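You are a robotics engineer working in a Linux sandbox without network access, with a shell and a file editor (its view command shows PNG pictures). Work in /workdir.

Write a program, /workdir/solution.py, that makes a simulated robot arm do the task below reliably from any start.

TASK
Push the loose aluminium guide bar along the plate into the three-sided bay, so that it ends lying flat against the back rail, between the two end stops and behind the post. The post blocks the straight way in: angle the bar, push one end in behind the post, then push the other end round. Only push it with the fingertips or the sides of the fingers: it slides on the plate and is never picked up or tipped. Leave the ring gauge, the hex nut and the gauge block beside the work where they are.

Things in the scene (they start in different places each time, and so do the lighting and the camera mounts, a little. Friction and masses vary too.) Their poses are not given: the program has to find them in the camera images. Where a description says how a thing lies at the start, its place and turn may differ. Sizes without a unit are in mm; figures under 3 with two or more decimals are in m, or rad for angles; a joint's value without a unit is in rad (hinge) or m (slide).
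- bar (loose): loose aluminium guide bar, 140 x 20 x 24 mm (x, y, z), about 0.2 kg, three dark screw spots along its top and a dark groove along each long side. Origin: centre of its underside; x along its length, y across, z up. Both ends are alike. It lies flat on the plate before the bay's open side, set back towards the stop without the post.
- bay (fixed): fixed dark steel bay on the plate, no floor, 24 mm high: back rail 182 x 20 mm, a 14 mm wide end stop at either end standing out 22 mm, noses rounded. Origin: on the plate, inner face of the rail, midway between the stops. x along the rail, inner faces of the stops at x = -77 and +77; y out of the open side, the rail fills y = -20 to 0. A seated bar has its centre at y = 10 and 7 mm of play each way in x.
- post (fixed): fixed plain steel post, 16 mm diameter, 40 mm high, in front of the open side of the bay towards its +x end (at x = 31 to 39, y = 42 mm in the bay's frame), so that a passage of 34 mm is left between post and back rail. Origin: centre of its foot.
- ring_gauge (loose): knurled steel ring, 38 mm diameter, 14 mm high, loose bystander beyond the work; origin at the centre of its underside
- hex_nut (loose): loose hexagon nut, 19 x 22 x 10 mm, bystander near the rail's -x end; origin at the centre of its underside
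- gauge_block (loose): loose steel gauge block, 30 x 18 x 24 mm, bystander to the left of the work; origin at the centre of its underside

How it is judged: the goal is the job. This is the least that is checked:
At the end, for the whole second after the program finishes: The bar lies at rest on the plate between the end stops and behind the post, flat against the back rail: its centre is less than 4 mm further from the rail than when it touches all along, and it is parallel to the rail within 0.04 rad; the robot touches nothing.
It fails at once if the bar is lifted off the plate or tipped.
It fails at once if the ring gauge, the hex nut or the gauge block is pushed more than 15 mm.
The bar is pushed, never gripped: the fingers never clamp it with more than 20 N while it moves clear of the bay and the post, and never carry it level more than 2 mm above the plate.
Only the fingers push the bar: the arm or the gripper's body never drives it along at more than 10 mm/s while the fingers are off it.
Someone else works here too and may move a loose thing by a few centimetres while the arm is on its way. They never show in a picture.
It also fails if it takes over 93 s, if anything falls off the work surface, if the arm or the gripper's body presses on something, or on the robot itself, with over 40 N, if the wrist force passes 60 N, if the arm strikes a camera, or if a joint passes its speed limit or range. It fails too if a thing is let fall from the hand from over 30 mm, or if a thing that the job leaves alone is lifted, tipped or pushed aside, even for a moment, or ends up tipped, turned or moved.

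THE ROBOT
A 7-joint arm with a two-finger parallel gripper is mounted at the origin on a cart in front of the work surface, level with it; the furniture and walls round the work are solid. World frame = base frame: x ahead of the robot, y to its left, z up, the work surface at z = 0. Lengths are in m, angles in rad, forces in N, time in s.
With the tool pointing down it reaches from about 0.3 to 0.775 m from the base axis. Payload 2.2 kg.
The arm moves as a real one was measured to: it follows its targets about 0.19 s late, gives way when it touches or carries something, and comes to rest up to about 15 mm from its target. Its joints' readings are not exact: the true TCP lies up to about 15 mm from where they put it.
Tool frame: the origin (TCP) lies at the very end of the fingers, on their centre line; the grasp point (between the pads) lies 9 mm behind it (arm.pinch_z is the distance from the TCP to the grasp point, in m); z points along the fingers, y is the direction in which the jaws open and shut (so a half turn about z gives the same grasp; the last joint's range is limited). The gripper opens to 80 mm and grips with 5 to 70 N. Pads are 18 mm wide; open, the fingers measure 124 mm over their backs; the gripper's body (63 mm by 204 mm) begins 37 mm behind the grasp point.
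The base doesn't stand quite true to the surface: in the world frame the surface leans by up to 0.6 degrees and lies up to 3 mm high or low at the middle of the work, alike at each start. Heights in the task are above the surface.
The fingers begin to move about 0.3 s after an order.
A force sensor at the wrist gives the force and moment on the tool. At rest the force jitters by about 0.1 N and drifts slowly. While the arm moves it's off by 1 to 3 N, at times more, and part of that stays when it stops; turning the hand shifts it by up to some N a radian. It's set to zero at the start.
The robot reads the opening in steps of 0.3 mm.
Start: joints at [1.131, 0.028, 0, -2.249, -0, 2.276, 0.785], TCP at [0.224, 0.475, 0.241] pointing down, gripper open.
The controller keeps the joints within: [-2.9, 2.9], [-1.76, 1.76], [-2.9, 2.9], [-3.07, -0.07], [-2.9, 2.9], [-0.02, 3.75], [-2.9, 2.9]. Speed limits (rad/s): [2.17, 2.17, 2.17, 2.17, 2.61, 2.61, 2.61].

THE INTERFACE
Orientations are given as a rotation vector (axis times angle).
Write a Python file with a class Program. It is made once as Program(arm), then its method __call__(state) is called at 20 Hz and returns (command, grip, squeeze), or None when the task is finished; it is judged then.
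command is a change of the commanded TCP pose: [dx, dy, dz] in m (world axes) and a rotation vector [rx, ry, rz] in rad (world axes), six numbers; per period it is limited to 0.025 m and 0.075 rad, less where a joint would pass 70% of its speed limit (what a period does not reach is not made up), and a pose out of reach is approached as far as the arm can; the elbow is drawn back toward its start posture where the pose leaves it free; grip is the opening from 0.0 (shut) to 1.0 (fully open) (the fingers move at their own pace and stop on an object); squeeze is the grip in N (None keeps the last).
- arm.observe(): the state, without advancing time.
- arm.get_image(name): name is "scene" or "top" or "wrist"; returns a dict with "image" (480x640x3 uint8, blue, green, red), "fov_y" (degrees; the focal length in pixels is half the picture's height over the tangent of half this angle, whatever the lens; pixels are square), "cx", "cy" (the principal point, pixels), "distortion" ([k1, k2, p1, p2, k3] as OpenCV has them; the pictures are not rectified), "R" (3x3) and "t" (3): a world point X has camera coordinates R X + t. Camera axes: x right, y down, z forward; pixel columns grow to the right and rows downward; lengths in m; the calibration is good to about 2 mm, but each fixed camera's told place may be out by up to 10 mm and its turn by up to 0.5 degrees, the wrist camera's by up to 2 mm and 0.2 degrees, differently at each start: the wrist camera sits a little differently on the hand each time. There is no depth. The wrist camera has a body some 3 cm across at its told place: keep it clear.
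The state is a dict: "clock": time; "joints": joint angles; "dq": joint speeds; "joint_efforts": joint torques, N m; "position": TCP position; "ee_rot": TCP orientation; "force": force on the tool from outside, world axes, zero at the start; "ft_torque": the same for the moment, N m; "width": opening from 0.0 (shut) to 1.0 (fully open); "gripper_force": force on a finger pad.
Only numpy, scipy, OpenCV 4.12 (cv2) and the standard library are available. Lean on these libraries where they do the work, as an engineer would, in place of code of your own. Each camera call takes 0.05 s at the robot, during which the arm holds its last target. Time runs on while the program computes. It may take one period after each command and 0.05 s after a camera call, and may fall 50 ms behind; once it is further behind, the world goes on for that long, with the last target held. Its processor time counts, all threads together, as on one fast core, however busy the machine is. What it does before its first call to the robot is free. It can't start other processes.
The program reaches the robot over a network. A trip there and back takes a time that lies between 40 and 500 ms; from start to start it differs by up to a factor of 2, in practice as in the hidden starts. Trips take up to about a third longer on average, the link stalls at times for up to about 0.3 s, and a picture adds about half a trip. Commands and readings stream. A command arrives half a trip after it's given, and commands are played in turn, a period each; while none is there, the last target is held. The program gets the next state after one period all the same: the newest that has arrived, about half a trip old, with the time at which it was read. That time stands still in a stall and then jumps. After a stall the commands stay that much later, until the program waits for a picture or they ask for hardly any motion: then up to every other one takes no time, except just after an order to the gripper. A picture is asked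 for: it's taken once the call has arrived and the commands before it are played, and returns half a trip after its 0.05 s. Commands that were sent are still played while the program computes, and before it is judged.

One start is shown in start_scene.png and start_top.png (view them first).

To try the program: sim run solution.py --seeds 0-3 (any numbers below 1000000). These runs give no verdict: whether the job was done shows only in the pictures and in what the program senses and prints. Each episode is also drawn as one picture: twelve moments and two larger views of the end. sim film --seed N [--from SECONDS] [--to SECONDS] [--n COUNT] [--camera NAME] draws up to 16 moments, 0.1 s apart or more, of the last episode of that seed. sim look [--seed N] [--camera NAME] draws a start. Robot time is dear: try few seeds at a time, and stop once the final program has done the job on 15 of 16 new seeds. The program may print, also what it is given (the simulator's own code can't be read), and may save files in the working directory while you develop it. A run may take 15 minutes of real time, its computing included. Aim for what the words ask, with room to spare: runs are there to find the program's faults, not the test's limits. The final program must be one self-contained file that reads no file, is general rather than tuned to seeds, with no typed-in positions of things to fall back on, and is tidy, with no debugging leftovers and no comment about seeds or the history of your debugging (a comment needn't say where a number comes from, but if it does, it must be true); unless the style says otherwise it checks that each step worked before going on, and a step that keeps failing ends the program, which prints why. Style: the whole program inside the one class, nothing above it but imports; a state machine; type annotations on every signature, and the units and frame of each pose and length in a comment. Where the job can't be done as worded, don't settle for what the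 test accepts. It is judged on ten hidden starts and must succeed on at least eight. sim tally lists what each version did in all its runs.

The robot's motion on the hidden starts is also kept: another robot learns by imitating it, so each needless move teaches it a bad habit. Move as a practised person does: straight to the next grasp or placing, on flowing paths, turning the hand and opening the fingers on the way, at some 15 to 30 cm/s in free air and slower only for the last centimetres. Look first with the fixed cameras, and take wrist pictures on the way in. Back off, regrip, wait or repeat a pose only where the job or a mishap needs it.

View /workdir/start_scene.png

View /workdir/start_top.png

```bash
cd /workdir; ls -la; sim --help; sim run --help; sim look --help; sim film --help; nproc; python3 -c "import cv2,scipy,numpy;print(cv2.__version__,scipy.__version__,numpy.__version__)"
```

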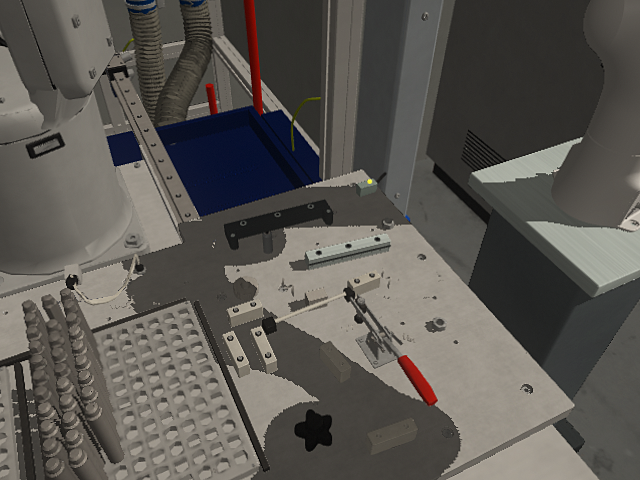

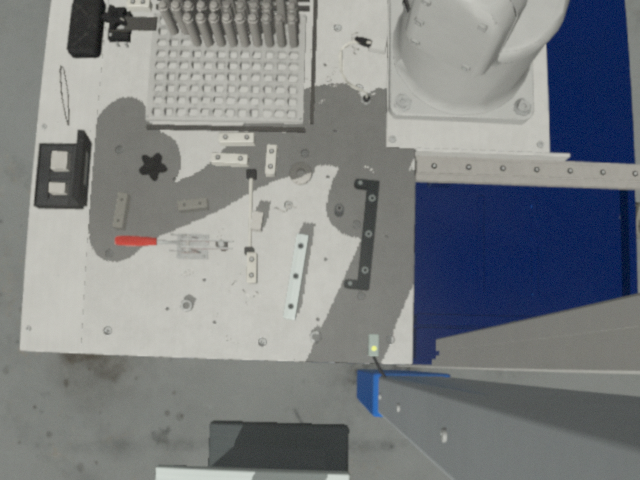

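```text
total 868
drwxr-xr-x  3 agent agent   4096 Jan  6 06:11 .
drwxr-xr-x 23 root  root    4096 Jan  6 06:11 ..
drwxr-xr-x  2 agent agent   4096 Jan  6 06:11 pics
-rw-r--r--  1 agent agent 436714 Jan  1  1970 start_scene.png
-rw-r--r--  1 agent agent 434262 Jan  1  1970 start_top.png
usage: sim [-h] {run,look,film,tally} ...

positional arguments:
  {run,look,film,tally}

options:
  -h, --help            show this help message and exit
usage: sim run [-h] [--seeds SEEDS] [--film] program

positional arguments:
  program

options:
  -h, --help     show this help message and exit
  --seeds SEEDS
  --film
usage: sim look [-h] [--seed SEED] [--camera CAMERA]

options:
  -h, --help       show this help message and exit
  --seed SEED
  --camera CAMERA
usage: sim film [-h] [--seed SEED] [--from START] [--to STOP] [--n N]
                [--camera CAMERA]

options:
  -h, --help       show this help message and exit
  --seed SEED
  --from START
  --to STOP
  --n N
  --camera CAMERA
4
4.12.0 1.16.1 2.3.5
```

```bash
cd /workdir; mkdir -p data; cat > probe.py <<'E'
import numpy as np, pickle, time, os, glob
class Program:
    def __init__(s, arm):
        s.arm=arm
    def __call__(s, st):
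        d={n:s.arm.get_image(n) for n in ("scene","top","wrist")}
        d['st']=st
        k=len(glob.glob('/workdir/data/p*.pkl'))
        pickle.dump(d,open(f'/workdir/data/p{k}_{int(time.time()*1000)%100000}.pkl','wb'))
        print(st, [a for a in dir(s.arm) if a[0]!='_'], s.arm.pinch_z, s.arm.observe()['clock'])
        for n in ("scene","top","wrist"):
            c=d[n]; print(n,{k:v for k,v in c.items() if k!='image'}, -np.array(c['R']).T@c['t'])
        return None
E
sim run probe.py --seeds 0-1; ls data pics; sim look --seed 2 --camera top
```

```text
seed 0: ran (1.8 s)
  peaks (forces smoothed over 0.04 s; joint_speed as a share of its limit): {'wrist_N': 0.03, 'joint_speed': 0.0}
  printed:
    {'clock': 0.0, 'joints': array([ 1.13089663e+00,  2.66795377e-02, -1.12569420e-03, -2.24811052e+00,
           -2.13111316e-07,  2.27646522e+00,  7.85406324e-01]), 'dq': array([-0.00284518, -0.00117959, -0.00228672, -0.00046507,  0.00137937,
            0.00393655,  0.00050013]), 'joint_efforts': array([-2.22331855e-02, -2.88080840e+01,  7.98952146e-02,  2.07022737e+01,
            4.68952972e-01,  2.20987416e+00, -5.27703651e-02]), 'position': array([0.224268  , 0.47510408, 0.24197062]), 'ee_rot': array([-2.65281674e+00, -1.68127604e+00, -2.24734706e-03]), 'force': array([0., 0., 0.]), 'ft_torque': array([-0.00190081, -0.00122952, -0.00285913]), 'gripper_force': 0.0, 'width': 0.9994285714285716} ['PlanningError', 'get_image', 'observe', 'pinch_z'] 0.0088 0.4583
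    scene {'fov_y': 47.19305104726565, 'cx': 314.6322369278307, 'cy': 243.17760345385906, 'distortion': array([0.04189562, 0.        , 0.        , 0.        , 0.        ]), 'R': array([[-0.87165271,  0.49008352, -0.0063002 ],
           [ 0.33249862,  0.58183367, -0.74223598],
           [-0.36009195, -0.64906681, -0.67010899]]), 't': array([ 0.49244637, -0.07056775,  1.00632153])} [0.81507418 0.45288875 0.62506969]
    top {'fov_y': 32.9310316010674, 'cx': 322.3404758721579, 'cy': 251.9306464930927, 'distortion': array([-0.19930557,  0.        ,  0.        ,  0.        ,  0.        ]), 'R': array([[-2.04133103e-04, -9.99995996e-01,  2.82228977e-03],
           [-9.89679953e-01, -2.02395295e-04, -1.43295323e-01],
           [ 1.43295321e-01, -2.82241493e-03, -9.89675949e-01]]), 't': array([-0.08503895,  0.53653519,  1.27754166])} [ 0.34791502 -0.08132427  1.34147525]
    wrist {'fov_y': 61.14904708787278, 'cx': 314.8309653144118, 'cy': 237.1541149620035, 'distortion': array([0.0161854, 0.       , 0.       , 0.       , 0.       ]), 'R': array([[ 9.04292024e-01, -4.26914056e-01, -5.69645361e-04],
           [-3.95714599e-01, -8.38704375e-01,  3.74145596e-01],
           [-1.60205778e-01, -3.38111462e-01, -9.27369801e-01]]), 't': array([-0.00294291,  0.43840012,  0.53707776])} [0.26218554 0.54802387 0.33404254]
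seed 1: ran (1.79 s)
  peaks (forces smoothed over 0.04 s; joint_speed as a share of its limit): {'wrist_N': 0.03, 'joint_speed': 0.0}
  printed:
    {'clock': 0.0, 'joints': array([ 1.13090070e+00,  2.66832733e-02, -1.13137878e-03, -2.24811457e+00,
            9.38357574e-07,  2.27647600e+00,  7.85398267e-01]), 'dq': array([-0.00243032, -0.00012598,  0.00312603,  0.00198926,  0.00173549,
            0.00178307,  0.00131293]), 'joint_efforts': array([-2.10594922e-02, -2.87993506e+01,  8.40936752e-02,  2.07126698e+01,
            4.76732568e-01,  2.21322840e+00, -5.29071065e-02]), 'position': array([0.22426882, 0.47510411, 0.24196785]), 'ee_rot': array([-2.65281009e+00, -1.68128243e+00, -2.25071027e-03]), 'force': array([0., 0., 0.]), 'ft_torque': array([ 0.00282141, -0.00645526,  0.00190986]), 'gripper_force': 0.0, 'width': 0.9994285714285716} ['PlanningError', 'get_image', 'observe', 'pinch_z'] 0.0088 0.45
    scene {'fov_y': 47.19305104726565, 'cx': 314.6322369278307, 'cy': 243.17760345385906, 'distortion': array([0.04189562, 0.        , 0.        , 0.        , 0.        ]), 'R': array([[-0.89474188,  0.44655854,  0.00473671],
           [ 0.30529706,  0.61937711, -0.72330195],
           [-0.32593047, -0.64572244, -0.69051565]]), 't': array([ 0.53136395, -0.09574786,  1.00727765])} [0.8329676  0.47244071 0.62376944]
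    top {'fov_y': 32.9310316010674, 'cx': 322.3404758721579, 'cy': 251.9306464930927, 'distortion': array([-0.19930557,  0.        ,  0.        ,  0.        ,  0.        ]), 'R': array([[-0.01900955, -0.99981552,  0.00274922],
           [-0.99267914,  0.01854569, -0.11934898],
           [ 0.11927598, -0.00499786, -0.99284856]]), 't': array([-0.08764871,  0.50105818,  1.28299285])} [ 0.34269362 -0.09051279  1.33385935]
    wrist {'fov_y': 61.14904708787278, 'cx': 314.8309653144118, 'cy': 237.1541149620035, 'distortion': array([0.0161854, 0.       , 0.       , 0.       , 0.       ]), 'R': array([[ 9.04292105e-01, -4.26913884e-01, -5.69863609e-04],
           [-3.95714371e-01, -8.38704493e-01,  3.74145574e-01],
           [-1.60205887e-01, -3.38111385e-01, -9.27369810e-01]]), 't': array([-0.00294223,  0.43840029,  0.53707724])} [0.26218486 0.54802415 0.33404202]
2 run
data:
p0_20591.pkl
p1_20804.pkl

pics:
picture: /workdir/pics/look_1.png
```

```bash
cd /workdir; sim run probe.py --seeds 2-7 >/dev/null; cat > util.py <<'E'
import numpy as np, cv2, pickle, glob
def K(c):
    f=240/np.tan(np.radians(c['fov_y'])/2); return np.array([[f,0,c['cx']],[0,f,c['cy']],[0,0,1.]])
def proj(c,P):
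    return cv2.projectPoints(np.asarray(P,float).reshape(-1,3),cv2.Rodrigues(np.array(c['R']))[0],np.array(c['t']),K(c),np.array(c['distortion']))[0].reshape(-1,2)
def ortho(c,z,x0,x1,y0,y1,s):
    xs=np.arange(x1,x0,-s); ys=np.arange(y1,y0,-s)
    X,Y=np.meshgrid(xs,ys,indexing='ij')
    p=proj(c,np.stack([X,Y,X*0+z],-1)).reshape(*X.shape,2).astype(np.float32)
    im=cv2.remap(c['image'],p[...,0],p[...,1],cv2.INTER_CUBIC)
    return im
E
python3 -c "
from util import *
fs=sorted(glob.glob('data/p*.pkl'));print(fs)
T=[];S=[]
for f in fs:
    d=pickle.load(open(f,'rb'))
    T.append(ortho(d['top'],.024,.3,.7,-.25,.15,.0008));S.append(ortho(d['scene'],.024,.3,.7,-.25,.15,.0008))
cv2.imwrite('a.png',np.vstack([np.hstack(T[:4]),np.hstack(T[4:])]))
cv2.imwrite('b.png',np.vstack([np.hstack(S[:4]),np.hstack(S[4:])]))
cv2.imwrite('c.png',d['wrist']['image'])
"
```

View /workdir/a.png

View /workdir/b.png

View /workdir/c.png

```text
['data/p0_20591.pkl', 'data/p1_20804.pkl', 'data/p2_55321.pkl', 'data/p3_57299.pkl', 'data/p4_59386.pkl', 'data/p5_59772.pkl', 'data/p6_70314.pkl', 'data/p7_74033.pkl']
```

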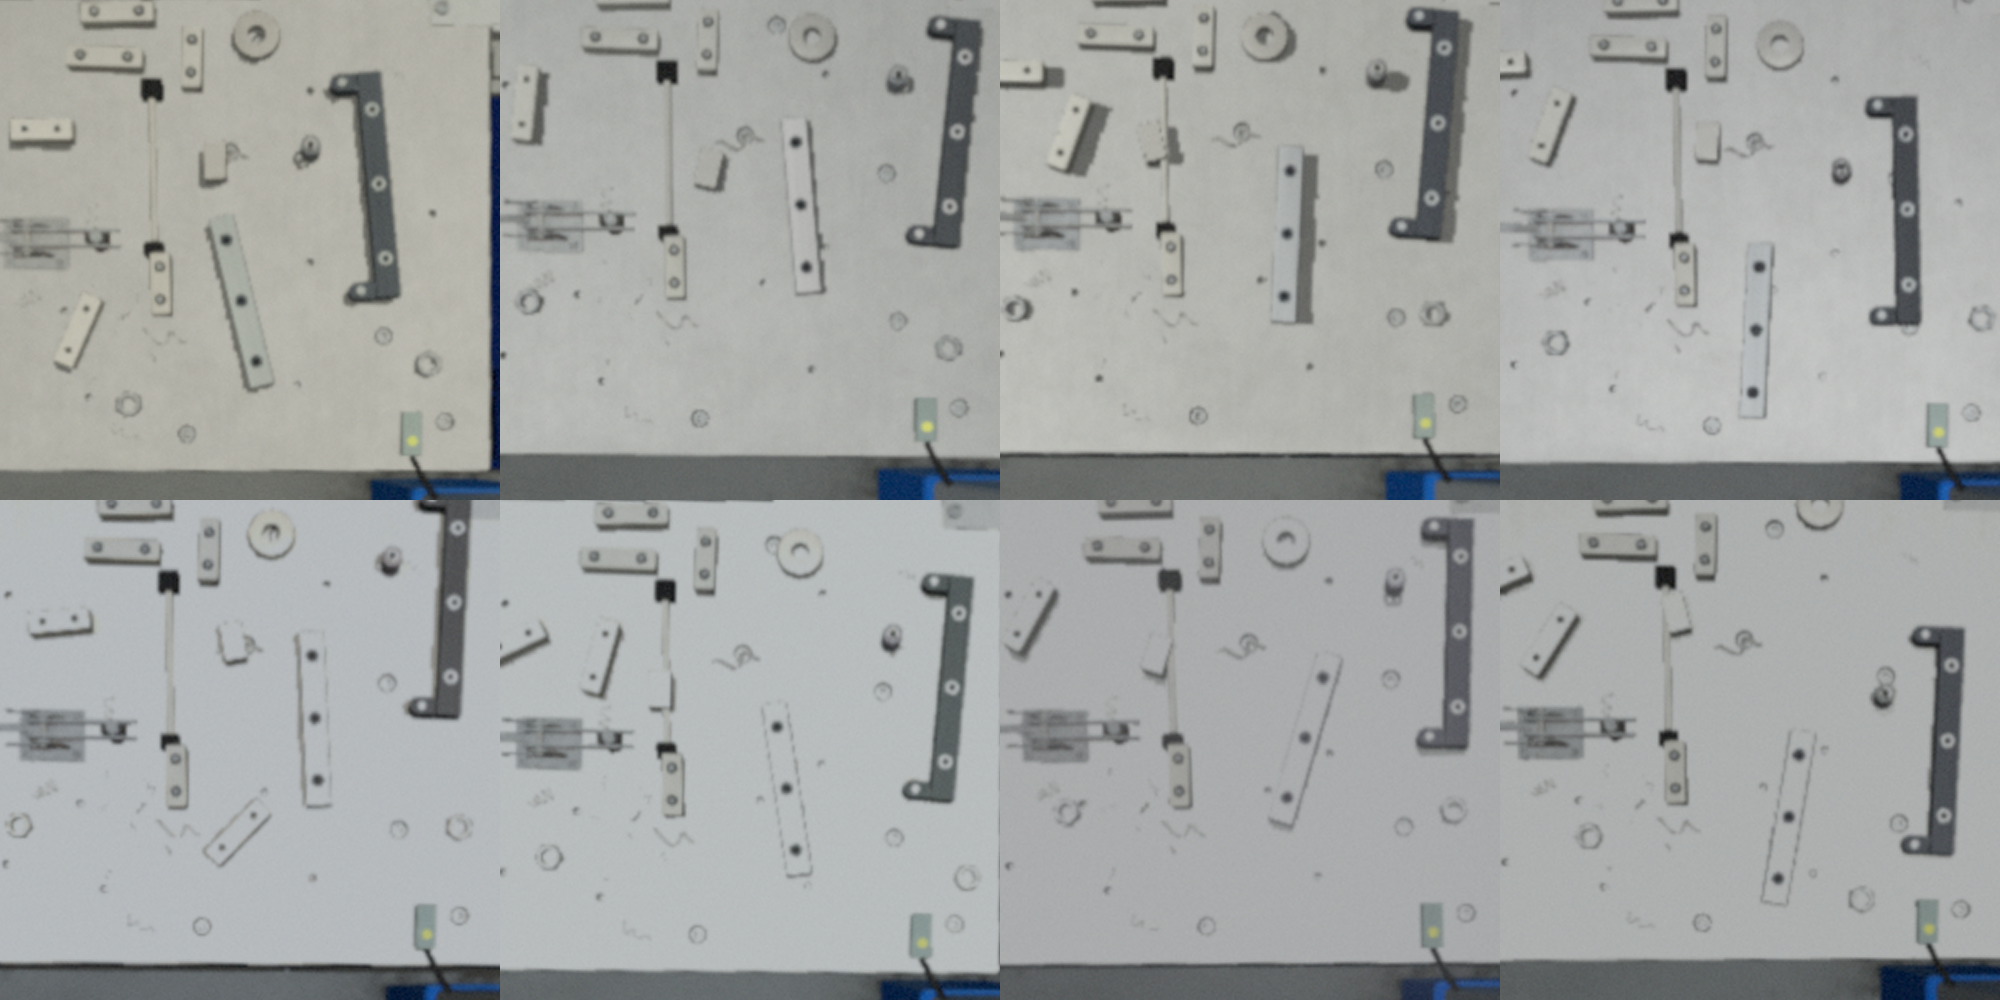

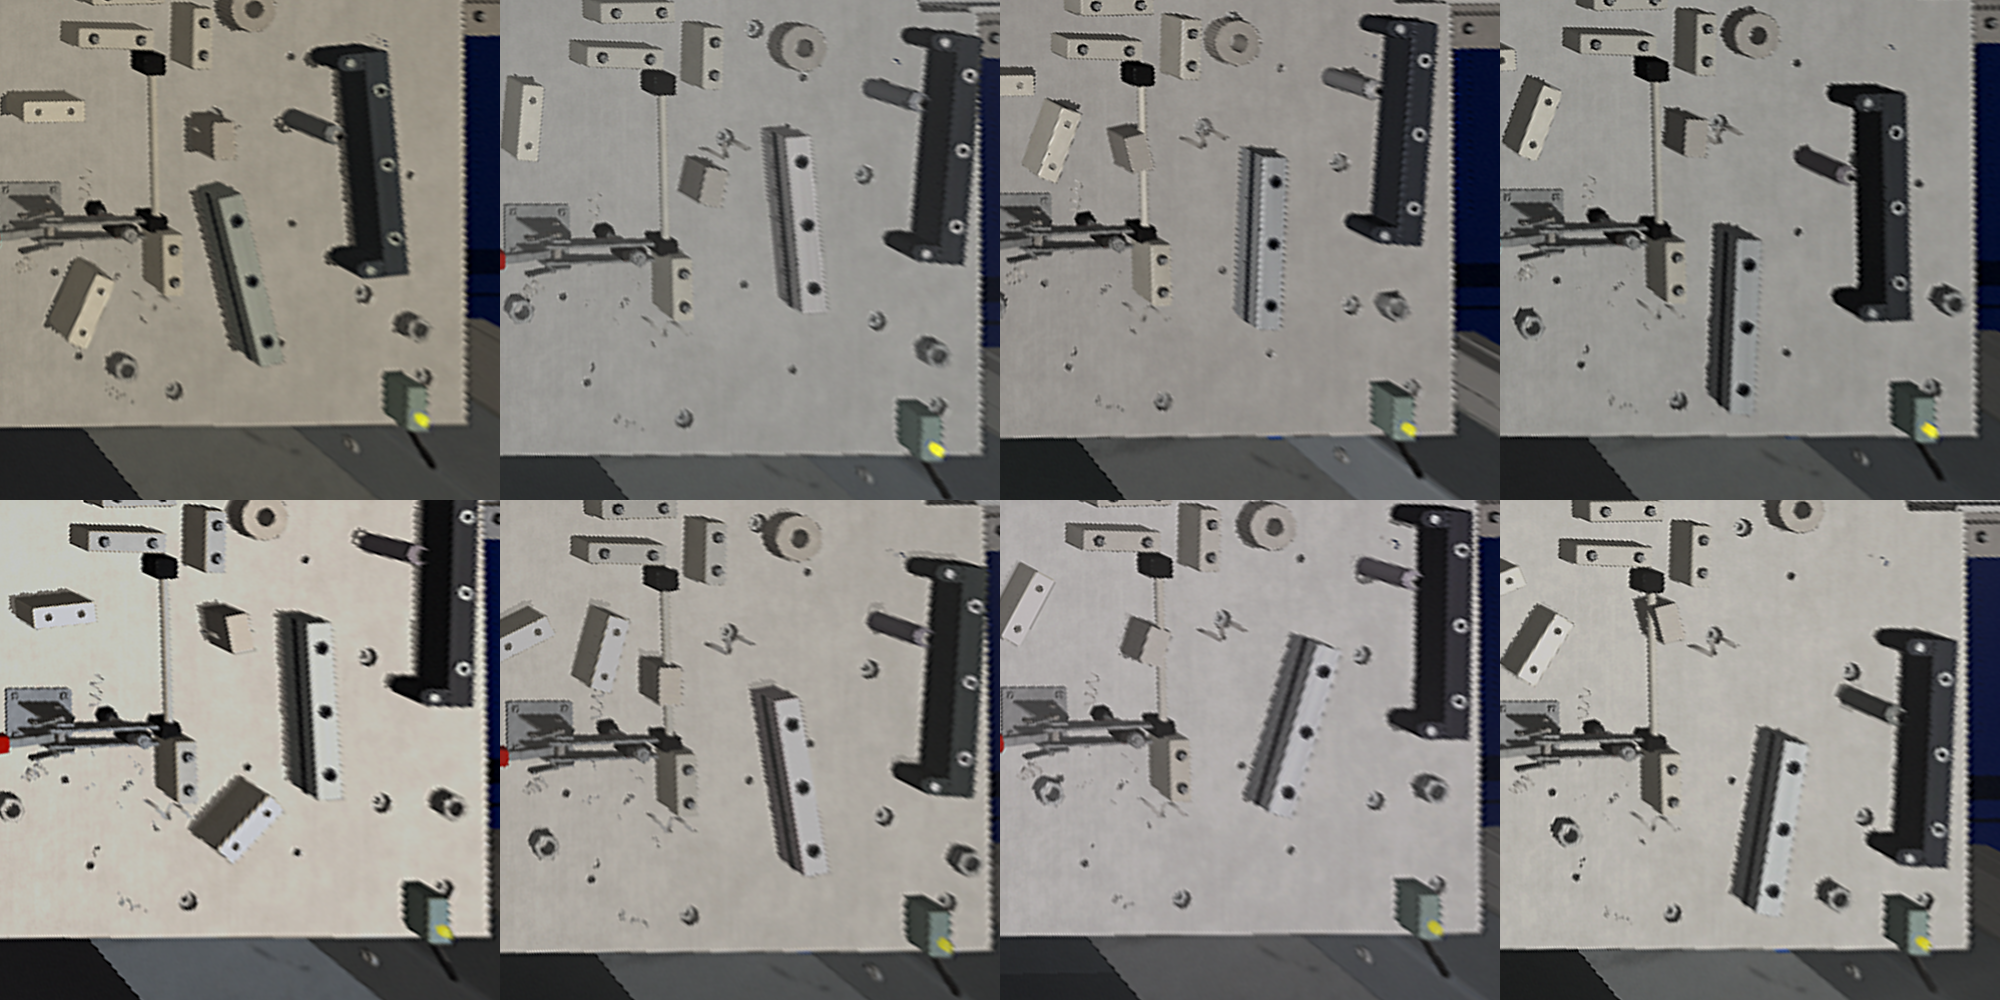

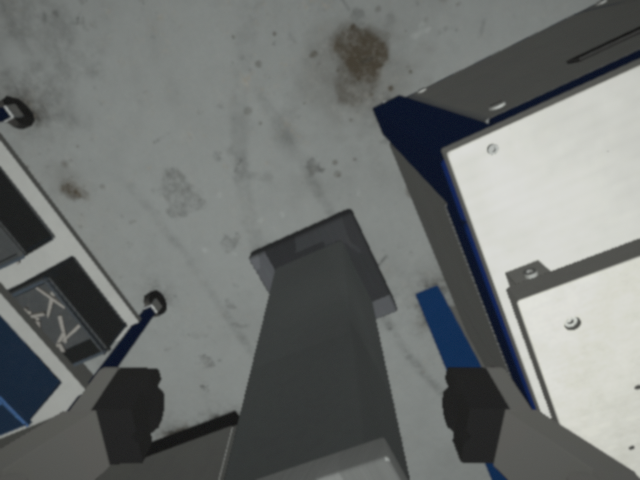

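```bash
cd /workdir; mkdir -p looks; for s in $(seq 10 33); do p=$(sim look --seed $s --camera top | sed 's/picture: //'); cp $p looks/top_$s.png; done; python3 -c "
from util import *
ims=[cv2.imread(f'looks/top_{s}.png') for s in range(10,34)]
print(ims[0].shape)
ims=[cv2.resize(i[120:390,170:440],None,fx=1.25,fy=1.25,interpolation=cv2.INTER_CUBIC) for i in ims]
cv2.imwrite('a.png',np.vstack([np.hstack(ims[k:k+6]) for k in range(0,24,6)]))
d=pickle.load(open(sorted(glob.glob('data/p*.pkl'))[7],'rb'))
cv2.imwrite('b.png',cv2.resize(np.hstack([d['scene']['image'],d['top']['image']]),None,fx=1.5,fy=1.5,interpolation=cv2.INTER_CUBIC))
"; sim tally
```

View /workdir/a.png

View /workdir/b.png

```text
(480, 640, 3)
version 1, probe.py: 8 runs, on seeds 0-7; peak wrist force 0 N, highest fall 0 mm, largest shift of a thing to be left alone 0 mm
The program as it stands hasn't run.
```

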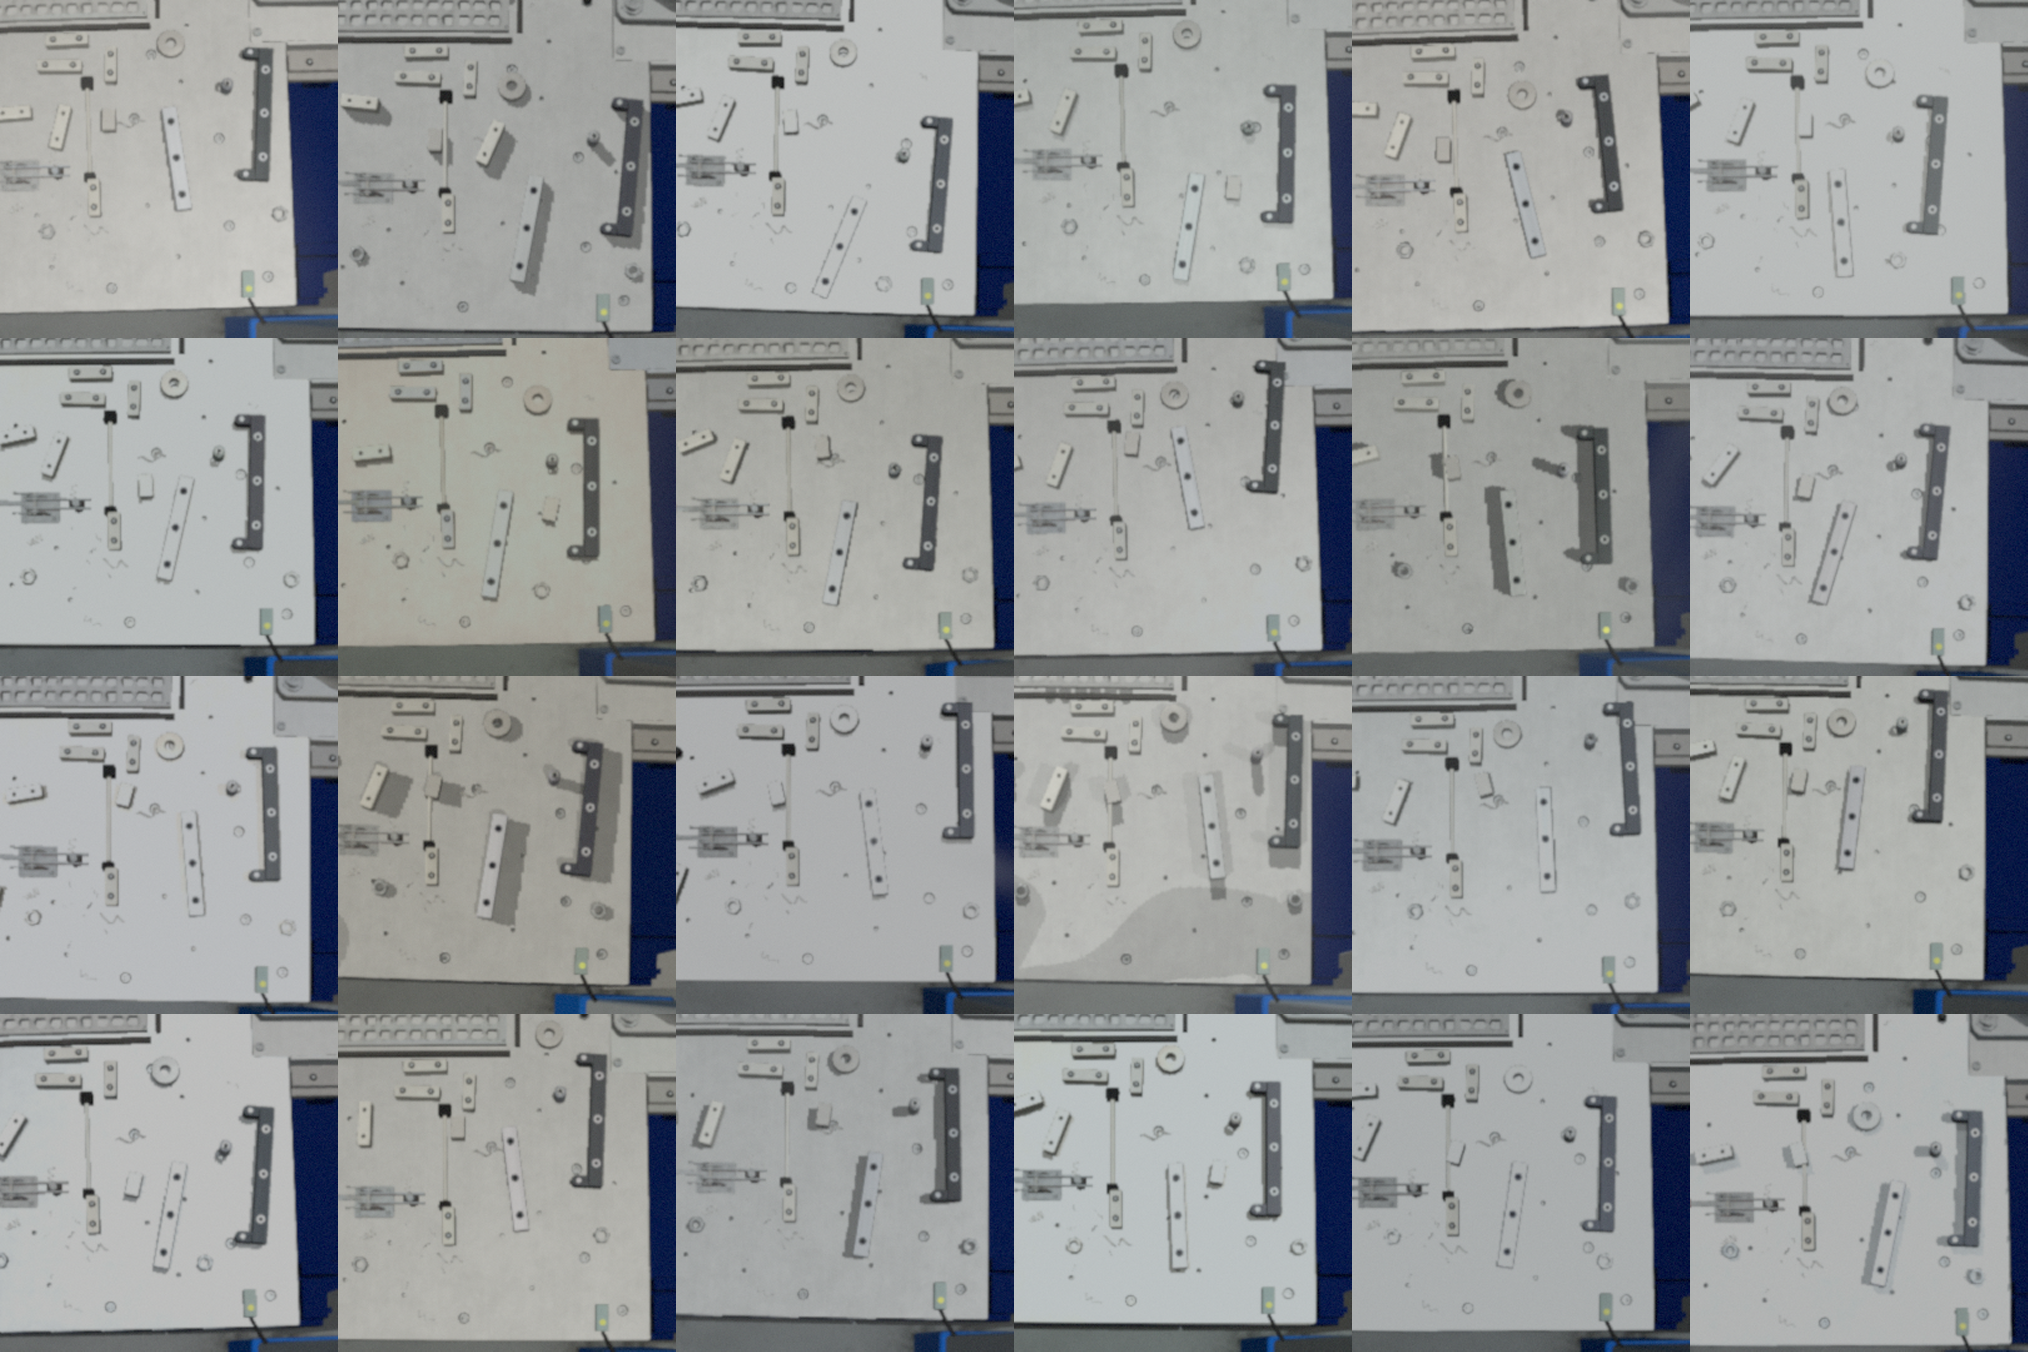

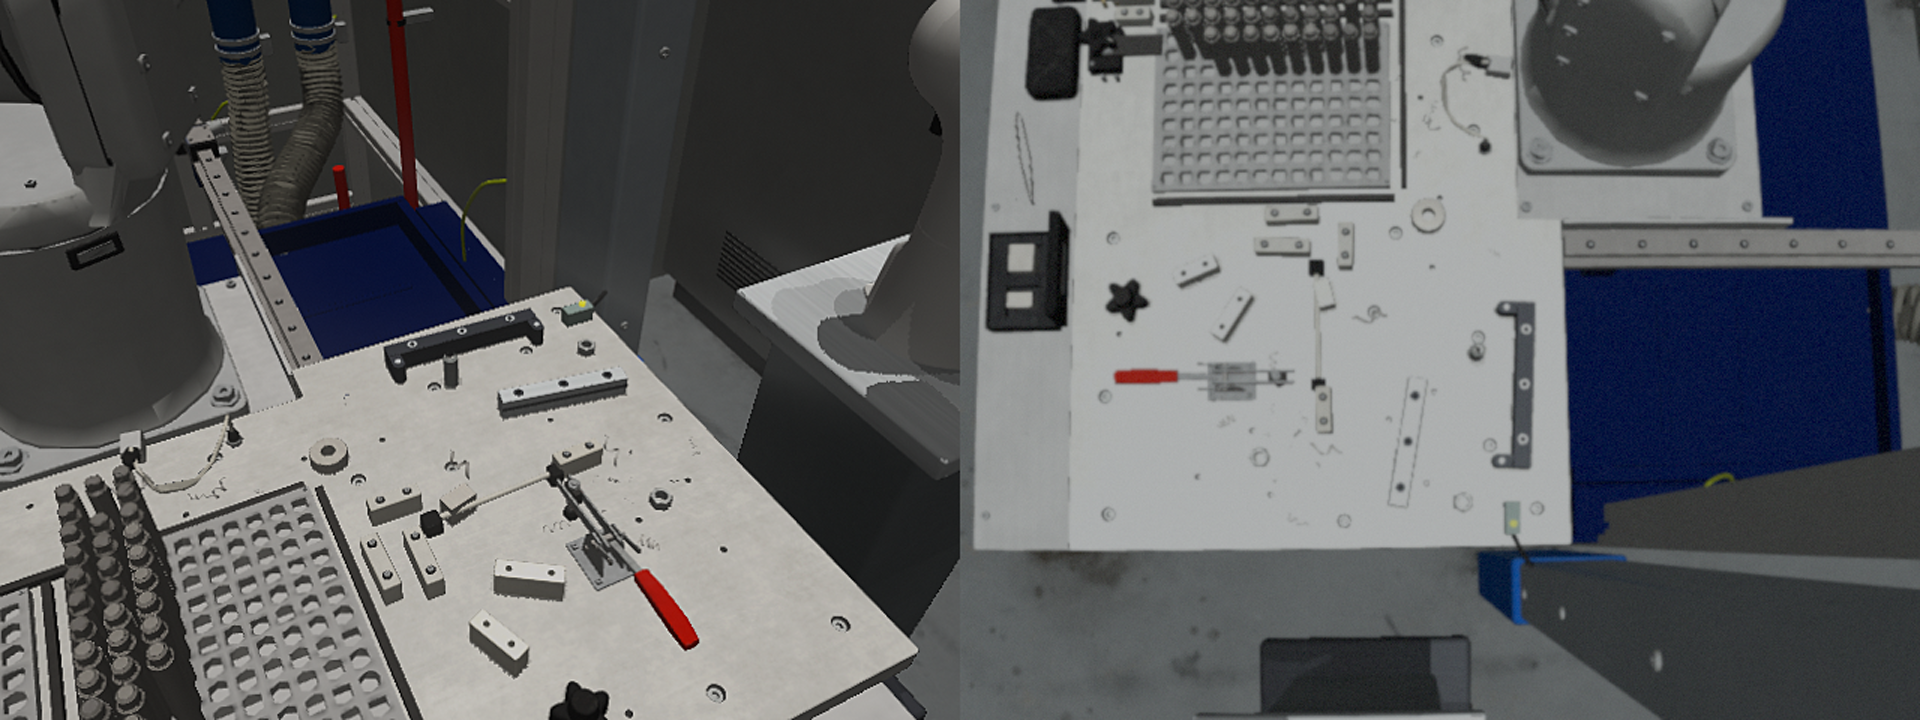

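```bash
cd /workdir; time (for s in $(seq 34 129); do p=$(sim look --seed $s --camera top | sed 's/picture: //'); mv $p looks/top_$s.png; done); cat > det0.py <<'E'
from util import *
from scipy.optimize import minimize
def nominal():
    d=pickle.load(open(sorted(glob.glob('data/p*.pkl'))[3],'rb')); return d['top']
def rot(a): return np.array([[np.cos(a),-np.sin(a)],[np.sin(a),np.cos(a)]])
def plan(c,z,org,yaw,x0,x1,y0,y1,s):
    X,Y=np.meshgrid(np.arange(x0,x1,s),np.arange(y0,y1,s))
    P=np.stack([X,Y],-1)@rot(yaw).T+org
    p=proj(c,np.dstack([P,X*0+z])).reshape(*X.shape,2).astype(np.float32)
    return cv2.remap(c['image'],p[...,0],p[...,1],cv2.INTER_CUBIC)
def findbay(c):
    g=cv2.cvtColor(plan(c,.024,np.zeros(2),0,.3,.8,-.3,0,.002),cv2.COLOR_BGR2GRAY).astype(np.float32)
    best=(-1,)
    for a in np.radians(np.arange(-15,15,.5)):
        X,Y=np.meshgrid(np.arange(-55,56)*2.,np.arange(-25,26)*2.)
        P=np.stack([X,Y],-1)@rot(a);x,y=abs(P[...,0]),P[...,1]
        m=((x<91)&(y>-20)&(y<0))|((x>77)&(x<91)&(y>-1)&(y<21))
        r=cv2.matchTemplate(g,1-m.astype(np.float32),cv2.TM_CCOEFF_NORMED)
        _,v,_,l=cv2.minMaxLoc(r)
        if v>best[0]: best=(v,np.array([.3+(l[0]+55)*.002,-.3+(l[1]+25)*.002]),a)
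    return best
if __name__=='__main__':
    c=nominal();T=[]
    for s in range(10,130):
        c['image']=cv2.imread(f'looks/top_{s}.png')
        v,o,a=findbay(c)
        im=plan(c,.024,o,a,-.2,.11,-.04,.19,.00125)[::-1].copy()
        cv2.putText(im,f'{s} {o[0]:.2f} {np.degrees(a):.0f}',(3,14),0,.45,(0,0,255));T.append(im)
    for k,n in enumerate('ab'):
        cv2.imwrite(n+'.png',np.vstack([np.hstack(T[k*64+j:k*64+j+8]) for j in range(0,64 if k==0 else 56,8)]))
E
python3 det0.py
```

View /workdir/a.png

View /workdir/b.png

```text

real	9m23.761s
user	0m7.084s
sys	0m2.895s
```

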